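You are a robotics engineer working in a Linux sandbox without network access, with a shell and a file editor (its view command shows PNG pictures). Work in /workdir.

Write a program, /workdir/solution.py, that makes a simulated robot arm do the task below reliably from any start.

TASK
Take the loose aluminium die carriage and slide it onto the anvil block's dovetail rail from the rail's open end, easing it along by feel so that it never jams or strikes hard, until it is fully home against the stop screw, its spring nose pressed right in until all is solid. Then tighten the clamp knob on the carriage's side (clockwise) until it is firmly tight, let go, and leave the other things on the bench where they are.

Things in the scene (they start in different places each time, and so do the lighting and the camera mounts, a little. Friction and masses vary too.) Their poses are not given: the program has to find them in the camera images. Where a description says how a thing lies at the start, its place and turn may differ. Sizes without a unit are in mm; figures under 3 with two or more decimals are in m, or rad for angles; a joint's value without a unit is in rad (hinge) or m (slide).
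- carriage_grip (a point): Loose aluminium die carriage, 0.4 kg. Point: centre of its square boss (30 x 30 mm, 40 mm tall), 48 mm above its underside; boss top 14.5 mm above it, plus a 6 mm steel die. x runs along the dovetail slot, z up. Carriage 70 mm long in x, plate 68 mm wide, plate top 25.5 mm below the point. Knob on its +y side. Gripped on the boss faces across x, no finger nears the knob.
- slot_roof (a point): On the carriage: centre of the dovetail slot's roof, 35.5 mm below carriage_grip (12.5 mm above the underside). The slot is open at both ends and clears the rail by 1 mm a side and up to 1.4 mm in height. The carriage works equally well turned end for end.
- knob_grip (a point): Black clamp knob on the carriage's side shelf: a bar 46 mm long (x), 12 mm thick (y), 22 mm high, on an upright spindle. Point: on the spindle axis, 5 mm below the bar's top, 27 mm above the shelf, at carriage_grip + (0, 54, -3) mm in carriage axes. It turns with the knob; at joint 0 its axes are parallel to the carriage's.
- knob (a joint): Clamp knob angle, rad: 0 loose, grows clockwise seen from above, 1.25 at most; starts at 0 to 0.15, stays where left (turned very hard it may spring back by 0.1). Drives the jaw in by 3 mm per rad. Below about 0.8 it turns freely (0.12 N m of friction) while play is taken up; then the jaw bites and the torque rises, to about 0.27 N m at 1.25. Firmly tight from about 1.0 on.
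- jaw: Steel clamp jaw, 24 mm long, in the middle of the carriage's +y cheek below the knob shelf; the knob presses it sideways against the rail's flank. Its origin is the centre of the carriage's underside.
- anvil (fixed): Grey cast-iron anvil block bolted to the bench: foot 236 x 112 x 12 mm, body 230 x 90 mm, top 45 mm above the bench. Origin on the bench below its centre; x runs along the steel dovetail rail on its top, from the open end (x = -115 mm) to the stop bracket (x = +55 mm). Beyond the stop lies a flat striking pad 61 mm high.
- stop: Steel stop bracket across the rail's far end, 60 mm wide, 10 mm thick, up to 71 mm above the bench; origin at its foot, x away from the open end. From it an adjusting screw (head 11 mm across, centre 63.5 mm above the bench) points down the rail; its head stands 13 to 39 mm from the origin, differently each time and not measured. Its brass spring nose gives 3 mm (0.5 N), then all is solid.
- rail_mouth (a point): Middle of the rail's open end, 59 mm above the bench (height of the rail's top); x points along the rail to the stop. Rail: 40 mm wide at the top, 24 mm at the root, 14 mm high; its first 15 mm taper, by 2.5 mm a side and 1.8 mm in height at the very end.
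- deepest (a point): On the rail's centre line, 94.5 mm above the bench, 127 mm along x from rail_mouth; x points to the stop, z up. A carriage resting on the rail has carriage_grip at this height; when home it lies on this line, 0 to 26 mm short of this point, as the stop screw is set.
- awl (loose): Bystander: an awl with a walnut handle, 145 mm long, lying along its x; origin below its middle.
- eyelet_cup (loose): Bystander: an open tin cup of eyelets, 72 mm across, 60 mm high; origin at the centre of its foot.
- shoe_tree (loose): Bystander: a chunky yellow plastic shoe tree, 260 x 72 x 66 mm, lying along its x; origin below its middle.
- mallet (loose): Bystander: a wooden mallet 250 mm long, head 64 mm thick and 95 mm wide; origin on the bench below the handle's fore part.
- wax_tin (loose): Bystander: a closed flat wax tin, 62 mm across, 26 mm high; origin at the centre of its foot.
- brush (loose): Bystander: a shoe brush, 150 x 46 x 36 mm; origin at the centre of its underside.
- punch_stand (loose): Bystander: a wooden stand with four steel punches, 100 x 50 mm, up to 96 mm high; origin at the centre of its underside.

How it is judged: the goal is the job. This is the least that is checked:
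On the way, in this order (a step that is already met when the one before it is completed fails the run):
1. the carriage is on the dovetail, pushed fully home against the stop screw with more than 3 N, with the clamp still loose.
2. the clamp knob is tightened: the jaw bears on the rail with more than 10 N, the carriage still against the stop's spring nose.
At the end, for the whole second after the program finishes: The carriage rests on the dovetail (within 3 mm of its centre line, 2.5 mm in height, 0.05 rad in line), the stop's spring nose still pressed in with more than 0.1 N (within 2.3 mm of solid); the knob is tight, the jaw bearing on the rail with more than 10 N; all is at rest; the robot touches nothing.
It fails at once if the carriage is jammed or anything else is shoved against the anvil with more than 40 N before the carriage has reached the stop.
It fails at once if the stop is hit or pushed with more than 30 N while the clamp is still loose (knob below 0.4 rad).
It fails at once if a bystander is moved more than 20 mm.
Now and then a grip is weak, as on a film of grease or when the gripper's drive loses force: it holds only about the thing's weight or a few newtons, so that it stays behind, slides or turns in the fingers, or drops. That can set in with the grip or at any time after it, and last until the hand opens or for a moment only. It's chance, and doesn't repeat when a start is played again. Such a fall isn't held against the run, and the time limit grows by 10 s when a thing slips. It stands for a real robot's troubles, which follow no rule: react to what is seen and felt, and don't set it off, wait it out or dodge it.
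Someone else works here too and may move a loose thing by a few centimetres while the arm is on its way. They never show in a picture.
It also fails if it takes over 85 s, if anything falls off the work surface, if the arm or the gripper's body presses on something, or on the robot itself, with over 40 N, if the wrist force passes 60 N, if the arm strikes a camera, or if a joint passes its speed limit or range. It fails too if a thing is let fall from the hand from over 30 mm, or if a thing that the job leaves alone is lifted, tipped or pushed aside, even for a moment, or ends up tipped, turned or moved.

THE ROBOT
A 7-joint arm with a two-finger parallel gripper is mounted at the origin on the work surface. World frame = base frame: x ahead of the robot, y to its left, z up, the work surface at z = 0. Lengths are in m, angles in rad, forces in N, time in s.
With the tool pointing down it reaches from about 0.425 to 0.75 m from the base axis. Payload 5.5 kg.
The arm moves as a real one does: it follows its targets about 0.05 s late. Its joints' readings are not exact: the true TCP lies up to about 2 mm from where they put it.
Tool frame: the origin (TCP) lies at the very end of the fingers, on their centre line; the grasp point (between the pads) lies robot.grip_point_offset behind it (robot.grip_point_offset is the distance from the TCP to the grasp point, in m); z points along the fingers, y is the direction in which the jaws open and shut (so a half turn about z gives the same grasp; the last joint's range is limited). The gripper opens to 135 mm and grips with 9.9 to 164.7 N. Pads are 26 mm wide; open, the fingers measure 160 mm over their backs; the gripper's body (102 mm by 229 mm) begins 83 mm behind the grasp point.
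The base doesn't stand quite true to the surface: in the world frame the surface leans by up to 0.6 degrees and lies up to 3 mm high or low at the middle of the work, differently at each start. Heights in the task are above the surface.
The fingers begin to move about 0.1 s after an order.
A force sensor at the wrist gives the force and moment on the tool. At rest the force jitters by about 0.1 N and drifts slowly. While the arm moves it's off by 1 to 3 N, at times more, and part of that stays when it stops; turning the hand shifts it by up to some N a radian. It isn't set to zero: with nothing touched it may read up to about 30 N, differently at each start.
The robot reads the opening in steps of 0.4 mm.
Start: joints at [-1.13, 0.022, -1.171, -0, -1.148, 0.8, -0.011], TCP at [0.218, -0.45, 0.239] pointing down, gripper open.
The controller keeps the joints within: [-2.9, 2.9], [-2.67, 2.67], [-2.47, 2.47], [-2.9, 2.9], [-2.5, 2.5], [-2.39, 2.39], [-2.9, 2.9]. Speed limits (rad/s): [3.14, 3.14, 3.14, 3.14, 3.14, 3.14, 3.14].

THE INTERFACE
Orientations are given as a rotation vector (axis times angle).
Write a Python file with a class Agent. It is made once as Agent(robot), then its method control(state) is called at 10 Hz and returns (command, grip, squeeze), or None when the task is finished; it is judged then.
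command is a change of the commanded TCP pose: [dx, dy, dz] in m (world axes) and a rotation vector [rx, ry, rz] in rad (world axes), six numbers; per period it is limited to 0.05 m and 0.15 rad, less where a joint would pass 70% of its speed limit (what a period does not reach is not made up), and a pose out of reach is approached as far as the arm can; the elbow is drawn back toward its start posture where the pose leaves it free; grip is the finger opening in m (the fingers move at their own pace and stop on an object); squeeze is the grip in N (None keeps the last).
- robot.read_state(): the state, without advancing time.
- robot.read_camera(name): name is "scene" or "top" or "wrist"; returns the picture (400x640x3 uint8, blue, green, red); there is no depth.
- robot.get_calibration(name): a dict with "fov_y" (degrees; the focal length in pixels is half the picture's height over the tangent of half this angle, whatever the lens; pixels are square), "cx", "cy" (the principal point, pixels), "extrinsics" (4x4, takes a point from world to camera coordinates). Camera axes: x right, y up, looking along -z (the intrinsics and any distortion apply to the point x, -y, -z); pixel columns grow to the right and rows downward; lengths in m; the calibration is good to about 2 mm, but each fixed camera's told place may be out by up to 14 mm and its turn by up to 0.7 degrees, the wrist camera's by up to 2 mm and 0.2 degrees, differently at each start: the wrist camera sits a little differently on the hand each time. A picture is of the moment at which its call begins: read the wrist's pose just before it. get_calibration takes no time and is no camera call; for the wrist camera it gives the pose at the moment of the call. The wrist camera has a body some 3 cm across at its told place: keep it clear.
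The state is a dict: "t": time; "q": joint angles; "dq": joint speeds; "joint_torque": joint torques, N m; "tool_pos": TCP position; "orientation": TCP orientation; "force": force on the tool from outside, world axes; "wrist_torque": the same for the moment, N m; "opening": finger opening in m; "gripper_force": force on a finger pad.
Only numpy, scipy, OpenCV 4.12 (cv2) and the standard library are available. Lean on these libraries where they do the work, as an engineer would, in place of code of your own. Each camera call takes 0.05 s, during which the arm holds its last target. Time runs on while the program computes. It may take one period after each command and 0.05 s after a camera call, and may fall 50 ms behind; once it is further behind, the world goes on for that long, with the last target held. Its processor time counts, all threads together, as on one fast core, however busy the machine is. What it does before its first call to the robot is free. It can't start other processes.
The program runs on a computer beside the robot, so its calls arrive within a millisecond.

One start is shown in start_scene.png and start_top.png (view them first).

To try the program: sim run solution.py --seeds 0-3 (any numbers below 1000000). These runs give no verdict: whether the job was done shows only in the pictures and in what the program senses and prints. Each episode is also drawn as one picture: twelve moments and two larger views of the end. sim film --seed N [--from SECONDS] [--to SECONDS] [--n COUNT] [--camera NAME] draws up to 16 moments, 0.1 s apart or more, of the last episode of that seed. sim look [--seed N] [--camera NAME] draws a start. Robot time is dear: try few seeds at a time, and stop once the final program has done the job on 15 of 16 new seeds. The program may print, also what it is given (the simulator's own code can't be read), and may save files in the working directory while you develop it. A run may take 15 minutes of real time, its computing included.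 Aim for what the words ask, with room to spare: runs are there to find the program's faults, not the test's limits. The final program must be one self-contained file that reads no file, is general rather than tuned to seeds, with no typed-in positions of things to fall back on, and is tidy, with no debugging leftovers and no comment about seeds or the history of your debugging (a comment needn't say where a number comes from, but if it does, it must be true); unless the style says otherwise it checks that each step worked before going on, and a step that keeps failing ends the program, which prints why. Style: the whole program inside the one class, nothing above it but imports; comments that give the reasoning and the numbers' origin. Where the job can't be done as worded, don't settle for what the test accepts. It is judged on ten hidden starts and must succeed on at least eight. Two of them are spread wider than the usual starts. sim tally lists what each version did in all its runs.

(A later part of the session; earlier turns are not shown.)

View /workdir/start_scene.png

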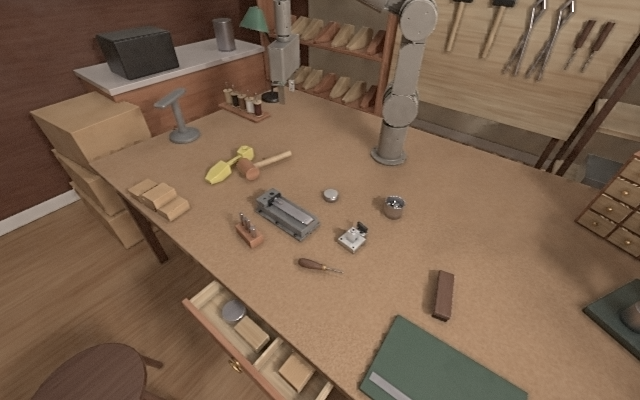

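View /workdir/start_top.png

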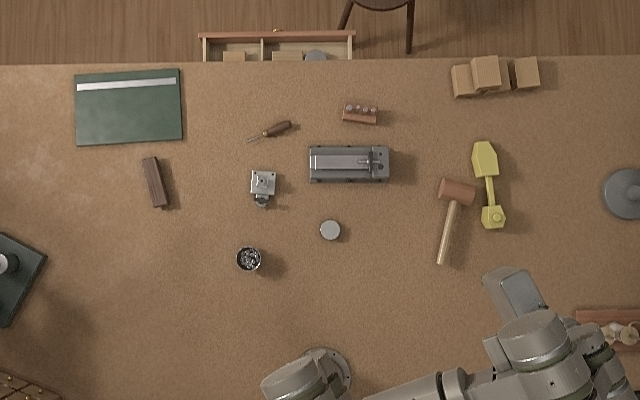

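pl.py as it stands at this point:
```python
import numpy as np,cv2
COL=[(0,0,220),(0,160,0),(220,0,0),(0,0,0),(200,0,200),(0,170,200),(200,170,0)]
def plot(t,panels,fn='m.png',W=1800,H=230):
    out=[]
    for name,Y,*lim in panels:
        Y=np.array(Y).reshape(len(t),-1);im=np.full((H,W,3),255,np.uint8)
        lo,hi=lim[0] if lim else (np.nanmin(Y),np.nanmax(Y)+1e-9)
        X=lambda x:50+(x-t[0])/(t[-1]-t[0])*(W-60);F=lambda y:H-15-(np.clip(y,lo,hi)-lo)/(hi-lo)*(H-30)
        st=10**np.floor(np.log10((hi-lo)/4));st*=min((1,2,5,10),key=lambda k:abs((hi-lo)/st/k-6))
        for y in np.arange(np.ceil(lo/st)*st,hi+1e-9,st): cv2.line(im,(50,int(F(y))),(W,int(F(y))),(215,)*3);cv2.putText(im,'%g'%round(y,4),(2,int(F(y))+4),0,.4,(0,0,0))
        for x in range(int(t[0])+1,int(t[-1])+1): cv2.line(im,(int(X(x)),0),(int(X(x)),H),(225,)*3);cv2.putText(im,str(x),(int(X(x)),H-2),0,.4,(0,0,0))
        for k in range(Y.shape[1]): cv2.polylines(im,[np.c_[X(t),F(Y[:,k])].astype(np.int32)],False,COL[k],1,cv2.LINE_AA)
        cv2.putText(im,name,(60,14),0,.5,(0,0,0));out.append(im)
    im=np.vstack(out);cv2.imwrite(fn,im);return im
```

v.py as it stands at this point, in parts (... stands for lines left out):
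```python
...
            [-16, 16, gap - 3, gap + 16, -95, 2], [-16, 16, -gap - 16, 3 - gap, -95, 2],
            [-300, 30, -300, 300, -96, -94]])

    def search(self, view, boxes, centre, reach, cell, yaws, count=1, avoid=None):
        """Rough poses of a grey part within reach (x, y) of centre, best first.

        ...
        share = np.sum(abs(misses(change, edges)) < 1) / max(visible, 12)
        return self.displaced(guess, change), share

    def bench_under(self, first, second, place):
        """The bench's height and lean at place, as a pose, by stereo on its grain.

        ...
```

```bash
cd /workdir; cat > job.txt <<'E'
    KNOB_OUTLINE = [(22.5, 5.5, 0), (22.5, -5.5, 0), (-22.5, -5.5, 0), (-22.5, 5.5, 0),
                    (22.5, 5.5, 0)]

    # Heights and places from the task. Places on the rail are the anvil's x of the carriage's
    # centre, which is 35 mm behind its front.
    RAIL_TOP = 0.059
    SEAT = 0.059 - 0.0125           # underside of a carriage that rests on the rail
    PLATE_TOP = 0.048 - 0.0255      # above the underside
    DIE_TOP = 0.048 + 0.0145 + 0.006
    KNOB_TOP = (0, 0.054, 0.050)
    MOUTH = -0.150                  # the front meets the rail's open end
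    BALANCED = -0.100               # 15 mm past tipping: it stays on the rail unheld
    HOME = (-0.014, 0.012)          # the range of the stop screw
    BOSS_WIDTH = 0.030
    KNOB_WIDTH = 0.012

    WIDE = 0.135
    AROUND_BOSS = 0.046             # 8 mm spare a side, the fingers still above the plate
    AROUND_KNOB = 0.030             # the inner finger's back stays 11 mm from the boss
    SQUEEZE = 60.0
    CARRY_HEIGHT = 0.075            # of the underside: 15 mm above the cup
    HOME_FORCE = 8.0                # well clear of both the 3 N needed and the 30 N allowed
    TIGHT = 1.2                     # firmly tight from 1.0, end of the thread at 1.25

    # The arm's joint axes and link offsets, fitted to its joint and TCP readings.
    JOINT_AXES = np.array([(0, 0, 1), (0, 1, 0), (0, -1, 0), (0, 0, 1), (0, -1, 0), (0, 1, 0),
                           (0, 0, 1)], float)
    LINKS = [(0, 0, 0), (0, 0, 0.2786), (0, 0.0213, 0.3138), (0, 0, 0), (0, 0, 0.4246),
             (0, -0.0156, 0.1367), (0, 0, 0.415)]
    # Joint friction leaves a dead band of 2 to 4 mm at the tool, more than the slot's play.
    # Rocking each joint's target by just what it takes to break loose (measured friction
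    # over measured servo stiffness) brings that down to about 1 mm and hardly moves the tool.
    DITHER = np.array([2.7, 5.1, 5.4, -4.0, -3.6, 9.0, 4.0]) / 1000

    class Setback(Exception):
        """A step did not work; it may be tried again."""

    class Failure(Exception):
        """The job cannot be finished."""

    def __init__(self, robot):
        self.robot = robot
        self.state = robot.read_state()
        self.tool = self.pose(self.state["tool_pos"], self.state["orientation"])
        self.park = self.target = self.sent = self.tool
        self.grip = self.WIDE
        self.dither = 0.0
        self.beat = 1
        self.history = []           # the latest (tool pose, wrench) readings
        self.zero = np.zeros(6)
        self.anvil = None
        self.carriage = None        # where it last stood unheld
        self.held = None            # its pose in tool axes while it is gripped
        self.marks = None           # its look in the wrist camera just after gripping
        self.camera_bias = 0.0      # the wrist camera's error along the tool's y
        self.steps = self.job()

    def control(self, state):
        self.state = state
        self.tool = self.pose(state["tool_pos"], state["orientation"])
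        wrench = np.r_[state["force"], state["wrist_torque"]]
        self.history = self.history[-7:] + [(self.tool, wrench)]
        try:
            return next(self.steps, None)
        except (self.Setback, self.Failure) as reason:
            print(f"Giving up at {state['t']:.1f} s: {reason}.")
            return None

    # ------------------------------------------------------------------ the job

    def job(self):
        yield from self.attempt(self.measure_anvil, self.withdraw, 2)
        yield from self.attempt(self.mount_carriage, self.put_back, 4)
        yield from self.attempt(self.tighten_knob, self.leave_knob, 4)
        print(f"Done at {self.state['t']:.1f} s: the carriage is home and clamped.")

    def attempt(self, action, recovery, tries):
        for left in reversed(range(tries)):
            try:
                return (yield from action())
            except self.Setback as reason:
                print(f"Setback at {self.state['t']:.1f} s: {reason}.")
                yield from recovery()
                if not left:
                    raise self.Failure(f"{reason}, on the last of {tries} tries") from None

    def withdraw(self):
        """Takes the empty hand out of the top camera's way."""
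        yield from self.rise(0.15)
        self.grip = self.WIDE
        yield from self.move(self.park)

    def measure_anvil(self):
        """Finds the rail's place and lean by sight, and its height by touch."""
        top = self.take_view("top")
        (rough, score), = self.search_bench(top, self.ANVIL_BOXES, 6)
        if score < 0.6:
            raise self.Setback("the top camera does not show the anvil")
        (self.carriage, _), = self.search_bench(top, self.CARRIAGE_BOXES, 12, avoid=rough)

        # The jaws lie along the rail, whichever way round twists the wrist less.
        self.rail_yaw = min((-np.pi / 2, np.pi / 2),
                            key=lambda yaw: abs(self.twist(rough @ self.hand((0, 0, 0), yaw))))
        views = []
        for x in (0.04, -0.06):
            yield from self.move(rough @ self.hand((x, 0, 0.13), self.rail_yaw), rest=3)
            views.append(self.take_view("wrist"))
        yaws = self.yaw_of(rough) + np.radians(np.arange(-9, 10, 1.5))
        (rough, _), = self.search(views[1], self.ANVIL_BOXES, rough[:3, 3], (0.05, 0.05), 0.002,
                                  yaws)
        bench = self.bench_under(*views, rough[:3, 3])
        if bench is not None:
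            rough = bench @ self.pose(rotvec=(0, 0, self.yaw_of(rough)))
        self.anvil, share = self.fit(views[1], rough, self.RAIL_OUTLINE, self.ANVIL_BOXES)
        if share < 0.6:
            raise self.Setback("the rail's edges do not show in the wrist camera")

        self.grip = 0.01
        yield from self.move(self.anvil @ self.hand((-0.085, 0, self.RAIL_TOP + 0.008),
                                                    self.rail_yaw), least=9)
        self.anvil[2, 3] += (yield from self.touch_down(self.anvil, self.RAIL_TOP))
        yield from self.rise(0.12)

    def mount_carriage(self):
        yield from self.pick_up()
        yield from self.carry_to_mouth()
        yield from self.slide_home()
        yield from self.let_go_at_home()

    def look_for_carriage(self, guess):
        """Hovers over guess, ready to grip. Returns the carriage's pose there, or None."""
        self.grip = self.WIDE
        yield from self.move(guess @ self.hand((0, 0, 0.11), self.grasp_yaw(guess)), rest=3)
        view = self.take_view("wrist")
        (rough, score), = self.search(view, self.CARRIAGE_BOXES, guess[:3, 3], (0.08, 0.08),
                                      0.002, np.radians(np.arange(0, 360, 6)), avoid=self.anvil)
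        x, y, _ = self.apply(np.linalg.inv(self.anvil), rough[:3, 3])
        rough = self.anvil @ self.pose((x, y, 0),
                                       (0, 0, self.yaw_of(rough) - self.yaw_of(self.anvil)))
        found, share = self.fit(view, rough, self.PLATE_OUTLINE, self.CARRIAGE_BOXES, lift=0.001)
        return found if score > 0.6 and share > 0.6 else None

    def find_carriage(self):
        """Ends with the hand over the carriage, which may have been moved or dropped."""
        found = yield from self.look_for_carriage(self.carriage)
        if found is None:
            yield from self.withdraw()
            top = self.take_view("top")
            for guess, _ in self.search_bench(top, self.CARRIAGE_BOXES, 12, 2, self.anvil):
                found = yield from self.look_for_carriage(guess)
                if found is not None:
                    break
            else:
                raise self.Failure("no upright carriage is to be seen on the bench")
        for _ in range(3):
            self.carriage = found
            found = yield from self.look_for_carriage(found)
            if found is None:
                break
            change = self.difference(found, self.carriage)
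            self.carriage = found
            if np.linalg.norm(change[:2]) < 0.005 and abs(change[5]) < 0.1:
                return
        raise self.Setback("two looks at the carriage do not agree")

    def grasp_yaw(self, carriage):
        """Which of the two grips across x to use; it settles the side the knob ends up on."""
        def cost(yaw):
            twist = abs(self.twist(carriage @ self.hand((0, 0, 0), yaw)))
            mounted = self.anvil @ self.pose(rotvec=(0, 0, self.rail_yaw - yaw))
            knob_reach = np.hypot(*self.apply(mounted, self.KNOB_TOP)[:2])
            overreach = max(0.45 - knob_reach, knob_reach - 0.72, 0)
            return twist + 100 * overreach + 100 * (twist > 2.7)
        return min((-np.pi / 2, np.pi / 2), key=cost)

    def pick_up(self):
        yield from self.find_carriage()
        yaw = self.grasp_yaw(self.carriage)
        self.grip = self.AROUND_BOSS
        self.tare()
        yield from self.wait(2)
        yield from self.move(self.carriage @ self.hand((0, 0, self.PLATE_TOP + 0.009), yaw),
                             speed=0.08, watch=self.check_free)
        # Touching the plate tells how far below the fingertips the slot will hang.
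        self.carriage[2, 3] += (yield from self.touch_down(self.carriage, self.PLATE_TOP))
        yield from self.move(self.carriage @ self.hand((0, 0, self.PLATE_TOP + 0.004), yaw),
                             least=3, rest=1)
        yield from self.set_dither(0)
        yield from self.close_on(self.BOSS_WIDTH, "the carriage's boss")

        view = self.take_view("wrist")
        seen, share = self.fit(view, self.carriage, self.PLATE_OUTLINE, self.CARRIAGE_BOXES)
        x, self.camera_bias, z = self.apply(np.linalg.inv(view["tool"]), seen[:3, 3])
        if share < 0.5 or abs(x) > 0.005:
            raise self.Setback("the carriage does not sit in the middle of the pads")
        # The pads centre the boss along y and square it, so what is seen there is camera error.
        self.held = self.pose((x, 0, z)) @ np.linalg.inv(self.hand((0, 0, 0), yaw))
        self.carriage = view["tool"] @ self.held
        self.marks = self.held_marks(view)

    def carry_to_mouth(self):
        """Brings the slot in line with the rail, 12 mm short of it."""
        self.tare()
        lifted = self.pose((0, 0, self.CARRY_HEIGHT)) @ self.target
        yield from self.move(lifted, watch=self.check_hold)
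        self.weight = -self.wrench()[2]
        if self.weight < 2:     # half of what 0.4 kg weighs
            raise self.Setback("the carriage stayed behind on the bench")
        start = self.MOUTH - 0.012
        yield from self.move(self.on_rail(start, self.CARRY_HEIGHT), rest=0, watch=self.check_hold)
        yield from self.move(self.on_rail(start, self.SEAT), rest=3, watch=self.check_hold)

        view = self.take_view("wrist")
        if np.abs(self.held_marks(view) - self.marks).max() > 1.2:
            raise self.Setback("the carriage has shifted in the fingers")
        # Seen from here the rail has the same camera error as the held carriage, which cancels.
        anvil, share = self.fit(view, self.anvil, self.RAIL_OUTLINE, self.ANVIL_BOXES,
                                screens=[(view["tool"] @ self.held, self.CARRIAGE_BOXES)])
        if share > 0.6:
            self.anvil = anvil
        # 0.4 mm of the slot's 1.4 mm: higher up, the flanks leave less play to the sides.
        yield from self.settle_at(self.on_rail(start, self.SEAT + 0.0004))

    def on_rail(self, x, height):
        """The tool pose that holds the carriage's origin at (x, 0, height) on the anvil."""
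        tool = self.anvil @ self.hand((x, 0, height), self.rail_yaw)
        return tool @ self.pose(-self.held[:3, 3])

    def progress(self):
        """Where along the rail the held carriage is."""
        return (np.linalg.inv(self.anvil) @ self.tool @ self.held)[0, 3]

    def slide_home(self):
        """Feeds the carriage along the rail and presses it against the stop."""
        self.tare()
        for _ in range(4):
            yield from self.feed()
            place = self.progress()
            if not self.grip_is_firm(self.BOSS_WIDTH) and place > self.BALANCED:
                print(f"The grip gave way on the rail at {self.state['t']:.1f} s; gripping anew.")
                yield from self.regrip_on_rail()
            elif place > self.HOME[0] - 0.004:
                if (yield from self.press_home()):
                    return
            else:
                print(f"The carriage caught at {self.state['t']:.1f} s; easing back.")
                for _ in range(6):
                    yield from self.comply(-0.0007, support=self.weight)
                if place < self.MOUTH + 0.004:
                    # It butts against the end. The taper forgives more above than below.
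                    yield from self.step([0, 0, 0.0015, 0, 0, 0])
        raise self.Setback("the carriage will not slide home")

    def feed(self):
        """Advances until something resists, or the grip is weak where it can be renewed."""
        advance = 0.0
        for _ in range(300):
            place = self.progress()
            force = self.anvil[:3, :3].T @ self.wrench()[:3]
            self.check_hold(limit=30)
            if place > self.HOME[1] + 0.006 and self.grip_is_firm(self.BOSS_WIDTH):
                raise self.Setback("no stop was felt at the end of the rail")
            if -self.anvil[:3, 0] @ self.wrench(1)[:3] > 6:
                return
            if place > self.BALANCED and not self.grip_is_firm(self.BOSS_WIDTH):
                return
            # The arm builds up some 10 N per mm in contact and takes up to two periods to
            # stop, so it creeps wherever the taper or the stop screw may be met.
            if place < self.MOUTH + 0.02:
                pace = 0.0009
            else:
                pace = np.clip(0.2 * (self.HOME[0] - 0.003 - place), 0.0005, 0.003)
            pace *= np.clip(1.5 - np.linalg.norm(force[1:]) / 10, 0, 1)
            advance = min(pace, advance + 0.0003)
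            yield from self.comply(advance, support=self.weight)

    def press_home(self):
        """Leans on the stop. True once the force holds and the carriage gives no further."""
        places = []
        for _ in range(30):
            push = -self.anvil[:3, 0] @ self.wrench()[:3]
            if not self.grip_is_firm(self.BOSS_WIDTH):
                return False
            places = places + [self.progress()] if push > 0.7 * self.HOME_FORCE else []
            if len(places) >= 5 and places[-1] - places[-5] < 0.0002:
                return True
            yield from self.comply(self.lean(self.HOME_FORCE), support=self.weight)
        return False

    def regrip_on_rail(self):
        """Opens and closes again on the boss, which lags by half of what it prised open."""
        lag = max(self.state["opening"] - self.BOSS_WIDTH, 0) / 2
        self.grip = self.AROUND_BOSS + 2 * lag
        yield from self.move(self.pose(-lag * self.anvil[:3, 0]) @ self.target, least=4)
        yield from self.close_by_feel(self.BOSS_WIDTH)

    def let_go_at_home(self):
        for _ in range(5):
            yield from self.comply(self.lean(3), support=self.weight)
        self.carriage = self.mean_tool() @ self.held
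        self.held = None
        self.grip = self.AROUND_BOSS
        yield from self.wait(3)
        yield from self.rise(0.135, rest=4)
        # The force sensor's zero shifts as the hand turns; this is one end of that turn.
        self.tare()
        self.rail_zero = (self.twist(self.tool), self.zero)

    def put_back(self):
        """Empties the hand safely, so that mounting can begin again."""
        if self.held is not None:
            try:
                yield from self.set_down()
            except self.Setback:
                if self.state["opening"] > self.BOSS_WIDTH - 0.002:
                    raise
            self.carriage = self.tool @ self.held
            self.carriage[2, 3] = self.anvil[2, 3]
            self.held = None
        self.grip = max(self.AROUND_BOSS, self.state["opening"] + 0.01)
        yield from self.wait(3)
        yield from self.rise(0.11)

    def set_down(self):
        """Returns the held carriage to the spot it came from, which is known to be clear."""
        self.check_hold(limit=np.inf)
        if self.dither:
            for _ in range(int((self.progress() - self.MOUTH + 0.012) / 0.002)):
                yield from self.comply(-0.002, support=self.weight)
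                self.check_hold(limit=30)
            yield from self.set_dither(0)
        spot = self.carriage @ np.linalg.inv(self.held)
        if np.linalg.norm(self.difference(spot, self.tool)[:2]) > 0.01:
            # Higher than on the way out, as it may now hang lower in the fingers.
            above = self.pose((0, 0, self.CARRY_HEIGHT + 0.015)) @ spot
            yield from self.rise(above[2, 3], watch=self.check_hold)
            yield from self.move(above, rest=0, watch=self.check_hold)
        self.tare()
        while self.wrench(1)[2] < 3 and self.target[2, 3] > spot[2, 3]:
            # It cannot hang more than the boss's 40 mm lower than it was gripped.
            drop = 0.008 if self.target[2, 3] > spot[2, 3] + 0.045 else 0.0015
            yield from self.step([0, 0, -drop, 0, 0, 0])
            self.check_hold(limit=np.inf)

    def tighten_knob(self):
        """Turns the knob until it both feels and looks tight."""
        spindle, angle = yield from self.look_at_knob()
        self.grip = self.AROUND_KNOB
        self.tare()
        zeros = [(self.twist(self.tool), self.zero), self.rail_zero]
        yield from self.move(self.on_knob(spindle, angle, 0.03), least=6, rest=0)
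        # The fingertips stop 6 mm above the bar's lower edge.
        grasp = self.on_knob(spindle, angle, -0.016)
        yield from self.move(grasp, speed=0.06, rest=0, watch=self.check_free)
        yield from self.settle_at(grasp)
        self.tare()
        yield from self.close_by_feel(self.KNOB_WIDTH)
        drift = (zeros[1][1] - zeros[0][1]) / (zeros[1][0] - zeros[0][0])

        # Leaning on the knob keeps the spring nose pressed right in while the jaw closes.
        for _ in range(10):
            if -self.anvil[:3, 0] @ self.wrench()[:3] > 3:
                break
            yield from self.comply(2 * self.lean(4))
        turn = 0.0
        while angle < self.TIGHT and self.wrench()[5] < 0.45:   # more would be the thread's end
            if not self.grip_is_firm(self.KNOB_WIDTH):
                raise self.Setback("the grip on the knob gave way")
            self.check_free(limit=25)
            turn = min(turn + 0.01, 0.04 if angle < 0.75 else 0.025)
            angle += turn
            self.zero = self.zero + drift * turn
            yield from self.comply(self.lean(4), turn=turn)
        for _ in range(2):
            yield from self.comply(self.lean(2))
        torque = self.wrench(6)[5]

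        yield from self.leave_knob()
        _, angle = yield from self.look_at_knob(self.TIGHT)
        print(f"Knob seen at {angle:.2f} rad after {torque:.2f} N m.")
        if angle < 1.08 or torque < 0.16:   # turning freely takes 0.12 N m
            raise self.Setback("the knob is not tight")

    def on_knob(self, spindle, angle, height):
        """The tool pose with the jaws across the bar, leaving the wrist room to tighten."""
        yaw = min((0, np.pi), key=lambda yaw: abs(self.twist(
            spindle @ self.hand((0, 0, 0), yaw - self.TIGHT))))
        return spindle @ self.hand((0, 0, height), yaw - angle)

    def look_at_knob(self, hand_angle=0.0):
        """Checks that the carriage is still home. Returns the spindle's pose and knob's angle."""
        self.grip = self.WIDE
        spindle = self.carriage @ self.pose(self.KNOB_TOP)
        # Stepping back 30 mm puts all of the carriage in the clear part of the picture.
        yield from self.move(self.on_knob(spindle, hand_angle, 0.04) @ self.pose((-0.03, 0, 0)),
                             least=7, rest=4)
        view = self.take_view("wrist")
        angle = self.knob_angle(view, spindle)
        knob = spindle @ self.pose(rotvec=(0, 0, -angle))
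        seen, share = self.fit(view, self.carriage, self.PLATE_OUTLINE, self.CARRIAGE_BOXES[3:],
                               screens=[(knob, [[-24, 24, -7, 7, -22, 1]])])
        shift = self.difference(seen, self.carriage)[:3] - self.camera_bias * view["tool"][:3, 1]
        if share < 0.4 or np.linalg.norm(shift) > 0.007:
            raise self.Setback("the carriage is not seen at home on the rail")
        # Only along the jaws is the camera's error known, and only there does it matter.
        jaws = view["tool"][:3, 1]
        return self.pose(jaws * (jaws @ shift)) @ spindle, angle

    def leave_knob(self):
        self.grip = max(self.grip, self.AROUND_KNOB)
        yield from self.wait(3)
        yield from self.rise(0.135)

    # ------------------------------------------------------------------ feel

    def tare(self):
        self.zero = np.mean([wrench for _, wrench in self.history[-4 if self.dither else -2:]], 0)

    def wrench(self, count=2):
        """Force and moment since the last tare; two readings cancel the dither's ripple."""
        return np.mean([wrench for _, wrench in self.history[-count:]], 0) - self.zero

    def mean_tool(self):
        return self.displaced(self.tool, self.difference(self.history[-2][0], self.tool) / 2)

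    def grip_is_firm(self, width):
        return (abs(self.state["opening"] - width) < 0.0015
                and self.state["gripper_force"] > self.SQUEEZE / 2)

    def check_free(self, limit=8):
        if np.linalg.norm(self.wrench(1)[:3]) > limit:
            self.target = self.tool
            raise self.Setback("the hand met unexpected resistance")

    def check_hold(self, limit=16):
        if self.state["opening"] < self.BOSS_WIDTH - 0.002:
            raise self.Setback("the carriage slipped out of the fingers")
        self.check_free(limit)

    def lean(self, force):
        """The advance along the rail that brings the push on the stop toward force."""
        push = -self.anvil[:3, 0] @ self.wrench()[:3]
        return np.clip(4e-5 * (force - push), -0.0006, 0.0003)

    def comply(self, advance, turn=0.0, support=0.0):
        """One step along the rail (and clockwise), giving way to forces across it.

        Up to support newtons upward are let be: that is the rail taking the carriage's weight.
        """
        force = self.anvil[:3, :3].T @ self.wrench()[:3]
        excess = force[1:] - np.clip(force[1:], -1, [1, 1 + support])
        # 0.03 mm per N against some 10 N per mm sheds about a third of the force each period.
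        give = np.clip(3e-5 * excess, -0.0005, 0.0005)
        yield from self.step(np.r_[self.anvil[:3, :3] @ np.r_[advance, give],
                                   -turn * self.anvil[:3, 2]])

    def touch_down(self, frame, height):
        """Lowers the fingertips onto a face. Returns how far above height (in frame) it is."""
        yield from self.set_dither(1)
        yield from self.wait(2)
        self.tare()
        for _ in range(30):
            yield from self.step([0, 0, -0.0007, 0, 0, 0])
            if self.wrench(1)[2] > 4:
                return self.apply(np.linalg.inv(frame), self.tool[:3, 3])[2] - height
        raise self.Setback("the fingertips felt nothing where a face was seen")

    def close_on(self, width, name):
        self.grip = 0.0
        for _ in range(8):
            yield from self.wait(1)
            if self.grip_is_firm(width):
                yield from self.wait(1)
                return
        raise self.Setback(f"the fingers have no firm grip on {name}")

    def close_by_feel(self, width):
        """Closes on a part that the rail holds: slowly, centring the hand as a pad touches."""
        self.grip = width + 0.005
        yield from self.wait(1)
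        for _ in range(25):
            if self.grip < width - 0.001:
                break
            if np.linalg.norm(self.wrench()[:3]) < 4:
                self.grip -= 0.0008
            yield from self.comply(self.lean(0))
        self.grip = 0.0
        for _ in range(3):
            yield from self.comply(self.lean(0))

    # ------------------------------------------------------------------ motion

    def hand(self, position, yaw):
        """A tool pose that points down, its x axis at yaw."""
        return self.pose(position, (0, 0, yaw)) @ self.pose(rotvec=(np.pi, 0, 0))

    def twist(self, tool):
        """The last joint's angle for a downward tool pose: 0 when its x points at the base."""
        return self.wrap(np.arctan2(tool[1, 3], tool[0, 3]) + np.pi - self.yaw_of(tool))

    def jacobian(self):
        frame, origins, axes = np.eye(4), [], []
        for link, axis, angle in zip(self.LINKS, self.JOINT_AXES, self.state["q"]):
            frame = frame @ self.pose(link, axis * angle)
            origins.append(frame[:3, 3])
            axes.append(frame[:3, :3] @ axis)
        return np.c_[np.cross(axes, frame[:3, 3] - np.array(origins)), axes].T

    def step(self, change):
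        """Moves the target for one period and sends it with the dither laid over it."""
        self.target = self.displaced(self.target, np.array(change, float))
        self.beat = -self.beat
        goal = self.displaced(self.target, self.beat * self.dither * self.jacobian() @ self.DITHER)
        command, self.sent = self.difference(goal, self.sent), goal
        yield command, self.grip, self.SQUEEZE

    def wait(self, periods):
        for _ in range(periods):
            yield from self.step(np.zeros(6))

    def set_dither(self, level):
        """Fades the dither in or out. Pictures would upset its beat, so they need it off."""
        if level != self.dither:
            for self.dither in np.linspace(self.dither, level, 4)[1:]:
                yield from self.wait(1)

    def move(self, goal, speed=0.3, least=6, rest=2, watch=None):
        """A smooth move, swinging round the base; watch is called every period."""
        def polar(tool):
            x, y, z = tool[:3, 3]
            return np.array([np.hypot(x, y), np.arctan2(y, x), z, self.twist(tool)])

        def upright(radius, bearing, z, twist):
            return self.hand((radius * np.cos(bearing), radius * np.sin(bearing), z),
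                             bearing + np.pi - twist)

        start, end = (np.r_[polar(tool), self.difference(tool, upright(*polar(tool)))]
                      for tool in (self.target, goal))
        span = end - start
        length = np.linalg.norm(span[:3] * [1, end[0], 1])
        turn = max(abs(span[3]), abs(span[3] - span[1]))
        # The peak rate is 1.5 times the mean, which keeps a turn under 0.15 rad a period.
        periods = max(int(length / speed * 10) + 2, int(turn / 0.09) + 1, least)
        for share in np.linspace(0, 1, periods + 1)[1:]:
            now = start + span * share ** 2 * (3 - 2 * share)
            yield from self.step(self.difference(self.displaced(upright(*now[:4]), now[4:]),
                                                 self.target))
            if watch:
                watch()
        yield from self.wait(rest)

    def rise(self, height, rest=0, watch=None):
        """Goes straight up to height, with the dither off."""
        self.dither = 0.0
        if height > self.target[2, 3] + 0.002:
            yield from self.move(self.pose((0, 0, height - self.target[2, 3])) @ self.target,
                                 rest=rest, watch=watch)

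    def settle_at(self, goal):
        """Starts the dither and trims away what the arm misses a nearby goal by."""
        self.target = goal
        yield from self.set_dither(1)
        yield from self.wait(4)
        miss = self.difference(goal, self.mean_tool())
        if np.linalg.norm(miss[:3]) > 0.005:
            raise self.Setback("the arm does not reach its goal")
        yield from self.step(miss)
        yield from self.wait(2)

E
python3 - <<'E'
s=open('vis.txt').read()
i=s.index("    def fit(");j=s.index("    def bench_under")
s=s[:i]+'''    def fit(self, view, guess, outline, boxes, lift=1e-5, screens=(), spans=(8, 4, 2.5, 2.5)):
        """Slides and turns a part until its outline lies on the edges in the picture.

        lift is how far its height may be out; screens are other (pose, boxes) that may hide
        it. Returns the pose and the share of the visible outline with an edge within a pixel.
        """
        pieces = []
        for start, end in zip(np.array(outline[:-1]), np.array(outline[1:])):
            length = np.linalg.norm(end - start)
            # Pieces about 5 mm long, which keep 1.5 mm clear of the corners.
            cuts = np.linspace(1.5, length - 1.5, int(length / 5) + 1) / length
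            points = (start + cuts[:, None] * (end - start)) / 1000
            pieces += zip(points[:-1], points[1:])
        pieces = np.array(pieces)
        slack = np.array([0.005, 0.005, lift, 1e-5, 1e-5, 0.1])

        def misses(change, points, pixels, normals, clear):
            expected = self.project(view, self.apply(self.displaced(guess, change), points))
            return ((expected - pixels) * normals).sum(1)[clear]

        def residuals(change, *edges):
            # A Cauchy loss of 0.4 pixel on the edges only, so that stray ones count little.
            miss = misses(change, *edges) / 0.4
            return np.r_[np.sign(miss) * np.sqrt(np.log1p(miss ** 2)), change / slack]

        change = np.zeros(6)
        for span in spans:
            frame = self.displaced(guess, change)
            edges = self.find_edges(view, frame, pieces, [(frame, boxes), *screens], span)
            change = least_squares(residuals, change, x_scale=slack, args=edges, max_nfev=20,
                                   ftol=1e-4).x
        share = np.sum(abs(misses(change, *edges)) < 1) / max(len(edges[0]), 10)
        return self.displaced(guess, change), share

    def held_marks(self, view):
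        """Pixels of the plate's centre and the die's dark bore; a slip moves one or both."""
        frame = view["tool"] @ self.pose((0, self.camera_bias, 0)) @ self.held
        plate, _ = self.fit(view, frame, self.PLATE_OUTLINE, self.CARRIAGE_BOXES, spans=(4, 2.5))
        # A plan of the die's top at 0.1 mm a cell, searched for a dark disc 8 mm across.
        ticks = np.arange(-110, 111) / 10000
        ground = self.apply(frame, np.stack(np.broadcast_arrays(
            ticks[None], ticks[:, None], self.DIE_TOP), -1))
        plan = self.sample(view, self.project(view, ground)).mean(-1)
        disc = cv2.circle(np.ones((111, 111), np.float32), (55, 55), 40, 0, -1)
        _, _, _, (col, row) = cv2.minMaxLoc(cv2.matchTemplate(plan, disc, cv2.TM_CCOEFF_NORMED))
        return self.project(view, [self.apply(plate, (0, 0, self.PLATE_TOP)),
                                   ground[row + 55, col + 55]])

    def knob_angle(self, view, spindle):
        """The knob's angle: where its black bar lies, refined on the bar's edges."""
        bar = np.stack(np.meshgrid(np.arange(-21, 22, 2), (-3, 0, 3), 0), -1)[:, :, 0] / 1000
        poses = [spindle @ self.pose(rotvec=(0, 0, -angle)) for angle in np.arange(0, 1.3, 0.05)]
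        darkest = min(poses, key=lambda pose: self.sample(
            view, self.project(view, self.apply(pose, bar))).max(-1).mean())
        knob, share = self.fit(view, darkest, self.KNOB_OUTLINE, [],
                               screens=[(self.carriage, self.CARRIAGE_BOXES[3:])])
        if share < 0.3:
            raise self.Setback("the knob's edges do not show in the wrist camera")
        return self.wrap(self.yaw_of(spindle) - self.yaw_of(knob))

'''+s[j:]
open('solution.py','w').write((open('head.txt').read()[:-1]+open('job.txt').read()+s).rstrip()+'\n')
E
cat > dbg.txt <<'E'

import pickle,sys,os
Base=Agent
class Agent(Base):
    def __init__(s,robot):
        super().__init__(robot); s.L=[];s.V=[];s.N=[]; np.set_printoptions(precision=2,suppress=True,linewidth=200)
        s.id='%08d'%(abs(robot.get_calibration('top')['extrinsics'][0][3])*1e9%1e8); print('ID',s.id)
    def take_view(s,c):
        v=super().take_view(c); s.V.append(dict(v,image=v['image'].astype(np.uint8),t=s.state['t'],by=sys._getframe(1).f_code.co_name,anvil=s.anvil,carriage=s.carriage,held=s.held,bias=s.camera_bias,fits=[])); return v
    def fit(s,v,g,o,*a,**k):
        T,q=super().fit(v,g,o,*a,**k); s.V[-1]['fits'].append((T.copy(),o)); s.N.append('%.1f fit %s %s %.2f'%(s.state['t'],sys._getframe(1).f_code.co_name,s.difference(T,g)[[0,1,2,5]]*1e3,q)); return T,q
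    def search(s,*a,**k):
        r=super().search(*a,**k); s.N.append('%.1f search %s'%(s.state['t'],[(x[0][:2,3],round(float(s.yaw_of(x[0])),2),round(x[1],2)) for x in r])); return r
    def held_marks(s,v):
        m=super().held_marks(v)
        if s.marks is not None and sys._getframe(1).f_code.co_name!='pick_up': s.N.append('marks %s'%(m-s.marks).ravel())
        return m
    def touch_down(s,*a):
        r=yield from super().touch_down(*a); s.N.append('touch %.2f'%(r*1e3)); return r
    def control(s,st):
        try: r=super().control(st)
        except Exception:
            import traceback; print(traceback.format_exc()); r=None
        g=s.steps;ph=[]
        while g is not None and g.gi_frame is not None: ph.append(g.gi_code.co_name); g=g.gi_yieldfrom
        s.L.append(dict(st,ph=ph,tool=s.tool,target=s.target,zero=s.zero,anvil=None if s.anvil is None else s.anvil.copy(),held=s.held))
        if r is None or len(s.L)%100==0 and not s.dither: pickle.dump((s.L,s.V,s.N),open('d/r_%s.pkl'%s.id,'wb'))
        return r
E
python3 - <<'E'
s=open('/workdir/solution.py').read()
s=s.replace('''    def search(self, view''','''    def search_bench(self, view, boxes, yaw_step, count=1, avoid=None):
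        """Searches all of the bench that lies ahead of the arm and within its reach."""
        return self.search(view, boxes, np.array([0.5, 0]), (0.27, 0.6), 0.004,
                           np.radians(np.arange(0, 360, yaw_step)), count, avoid)

    def search(self, view''')
open('/workdir/solution.py','w').write(s)
E
cat > run.sh <<'E'
#!/bin/bash
cd /workdir; cat solution.py dbg.txt $2 > dev.py; sim run dev.py --seeds $1 > out.txt
python3 - <<'P'
import re,os
t=open('out.txt').read()
for s,i in re.findall(r'seed (\d+):(?:(?!\nseed).)*?ID (\d+)',t,re.S):
    if os.path.exists(f'd/r_{i}.pkl'): os.replace(f'd/r_{i}.pkl',f'd/s{s}.pkl')
print('\n'.join(l for l in t.split('\n') if not re.search('ID |printed:|drawn',l)).replace("(forces smoothed over 0.04 s; joint_speed as a share of its limit)",""))
P
E
chmod +x run.sh
cat > show.py <<'E'
import sys,pickle
from pl import *
from solution import Agent
a=Agent.__new__(Agent)
def draw(v,k=1):
    im=cv2.resize(v['image'],None,fx=k,fy=k,interpolation=cv2.INTER_CUBIC)
    for T,l in v['fits']:
        p=(a.project(v,a.apply(T,np.array(l)/1e3))+.5)*k-.5
        cv2.polylines(im,[np.round(p*16).astype(np.int32)],False,(0,255,0),1,cv2.LINE_AA,4)
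    cv2.putText(im,'%.1f %s'%(v['t'],v['by']),(5,390*k),0,.6,(255,255,255));return im
def grid(I,n):
    I=I+[I[0]*0]*(-len(I)%n);return np.vstack([np.hstack(I[k:k+n]) for k in range(0,len(I),n)])
if __name__=='__main__':
    L,V,N=pickle.load(open(f'd/s{sys.argv[1]}.pkl','rb'));print('\n'.join(N))
    last=None
    for l in L:
        p=[x for x in l['ph'][2:] if x not in('step','wait','move','comply','set_dither','rise')]
        if p!=last: print('%.1f %s'%(l['t'],p[-1] if p else ''),end='; ')
        last=p
    cv2.imwrite('v.png',grid([draw(v) for v in V],3))
    t0,t1=map(float,sys.argv[2:4]) if len(sys.argv)>2 else (0,200)
    A=L[-1]['anvil'];Ai=np.linalg.inv(A);L=[l for l in L if t0<l['t']<t1]
    g=lambda k:np.array([l[k] for l in L]);t=g('t')
    P=(Ai@g('tool'))[:,:3,3]*1e3;T=(Ai@g('target'))[:,:3,3]*1e3
    W=np.c_[g('force'),g('wrist_torque')]-g('zero');W[g('zero')[:,0]==0]=0
    f=lambda P:np.c_[np.where(abs(P[:,1])>40,P[:,1]-54*np.sign(P[:,1]),P[:,1]),np.where(P[:,2]>77,P[:,2]-80.5,P[:,2]-73)]
    plot(t,[('pos',P,(-170,150)),('yz',np.c_[f(P),f(T)],(-4,4)),('F',W[:,:3]@A[:3,:3]),('M',W[:,3:]@A[:3,:2]),('Mz',W[:,5]),('open,gf',np.c_[g('opening')*1e3,g('gripper_force')],(0,80))])
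E
./run.sh 1; python3 show.py 1
```

View /workdir/m.png

View /workdir/v.png

```text
seed 1: ran (74.67 s, 1.62 s of it while the program computed)
  peaks : {'wrist_N': 19.24, 'joint_speed': 0.4}
    The carriage caught at 21.6 s; easing back.
    The carriage caught at 23.0 s; easing back.
    The carriage caught at 24.2 s; easing back.
    The carriage caught at 25.4 s; easing back.
    Setback at 26.0 s: the carriage will not slide home.
    The carriage caught at 46.5 s; easing back.
    Knob seen at 1.15 rad after 0.25 N m.
    Done at 73.3 s: the carriage is home and clamped.
1 run

0.0 search [(array([ 0.64, -0.12]), -1.26, 0.88)]
0.0 search [(array([0.57, 0.28]), -1.68, 0.85)]
4.2 search [(array([ 0.65, -0.14]), -1.31, 0.87)]
4.2 fit measure_anvil [-0.22  0.95 -0.   12.41] 1.00
touch -0.03
9.4 search [(array([0.58, 0.25]), -1.68, 0.82)]
9.4 fit look_for_carriage [ 0.84 -0.63 -2.7  18.6 ] 1.00
10.6 search [(array([0.58, 0.25]), -1.68, 0.86)]
10.6 fit look_for_carriage [-0.21  0.11 -2.36 16.29] 1.00
touch 3.19
14.9 fit pick_up [-0.44 -2.13 -0.   10.61] 1.00
14.9 fit held_marks [ 0.01 -0.07 -0.    9.9 ] 1.00
17.6 fit held_marks [-0.5  -0.31 -0.   -0.56] 1.00
marks [-0.14 -0.94 -0.05  1.19]
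17.6 fit carry_to_mouth [ 0.19  0.66  0.   -0.76] 1.00
34.1 search [(array([0.58, 0.25]), -1.68, 0.88)]
34.1 fit look_for_carriage [ 1.17  0.03 -3.07 19.58] 0.93
35.3 search [(array([0.58, 0.25]), -1.68, 0.86)]
35.3 fit look_for_carriage [-0.18  0.03 -2.47 14.98] 1.00
touch 3.24
39.7 fit pick_up [-0.04 -1.79 -0.    9.2 ] 1.00
39.7 fit held_marks [ 0.05 -0.02 -0.    8.93] 1.00
42.3 fit held_marks [ 0.15  0.04 -0.    8.77] 0.96
marks [0.   0.17 0.2  0.2 ]
42.3 fit carry_to_mouth [ 0.05 -0.05 -0.    1.18] 1.00
62.6 fit knob_angle [ 1.04  0.14 -0.   44.37] 0.64
62.6 fit look_at_knob [ 2.64  1.01 -0.   14.03] 0.72
73.3 fit knob_angle [  1.89  -2.43  -0.   101.9 ] 0.82
73.3 fit look_at_knob [ 2.85 -2.63 -0.   -0.98] 0.72
0.0 measure_anvil; 5.4 touch_down; 7.2 measure_anvil; 7.8 look_for_carriage; 10.6 pick_up; 12.3 touch_down; 13.8 pick_up; 14.5 close_on; 14.9 carry_to_mouth; 17.6 settle_at; 18.6 feed; 21.6 slide_home; 22.2 feed; 23.0 slide_home; 23.6 feed; 24.2 slide_home; 24.8 feed; 25.4 slide_home; 26.0 set_down; 32.3 put_back; 33.2 look_for_carriage; 35.3 pick_up; 37.1 touch_down; 38.6 pick_up; 39.3 close_on; 39.7 carry_to_mouth; 42.3 settle_at; 43.4 feed; 46.5 slide_home; 47.1 feed; 57.8 press_home; 58.6 let_go_at_home; 60.4 look_at_knob; 62.6 tighten_knob; 64.1 settle_at; 65.1 close_by_feel; 67.1 tighten_knob; 71.3 leave_knob; 72.2 look_at_knob; 73.3 ;
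```

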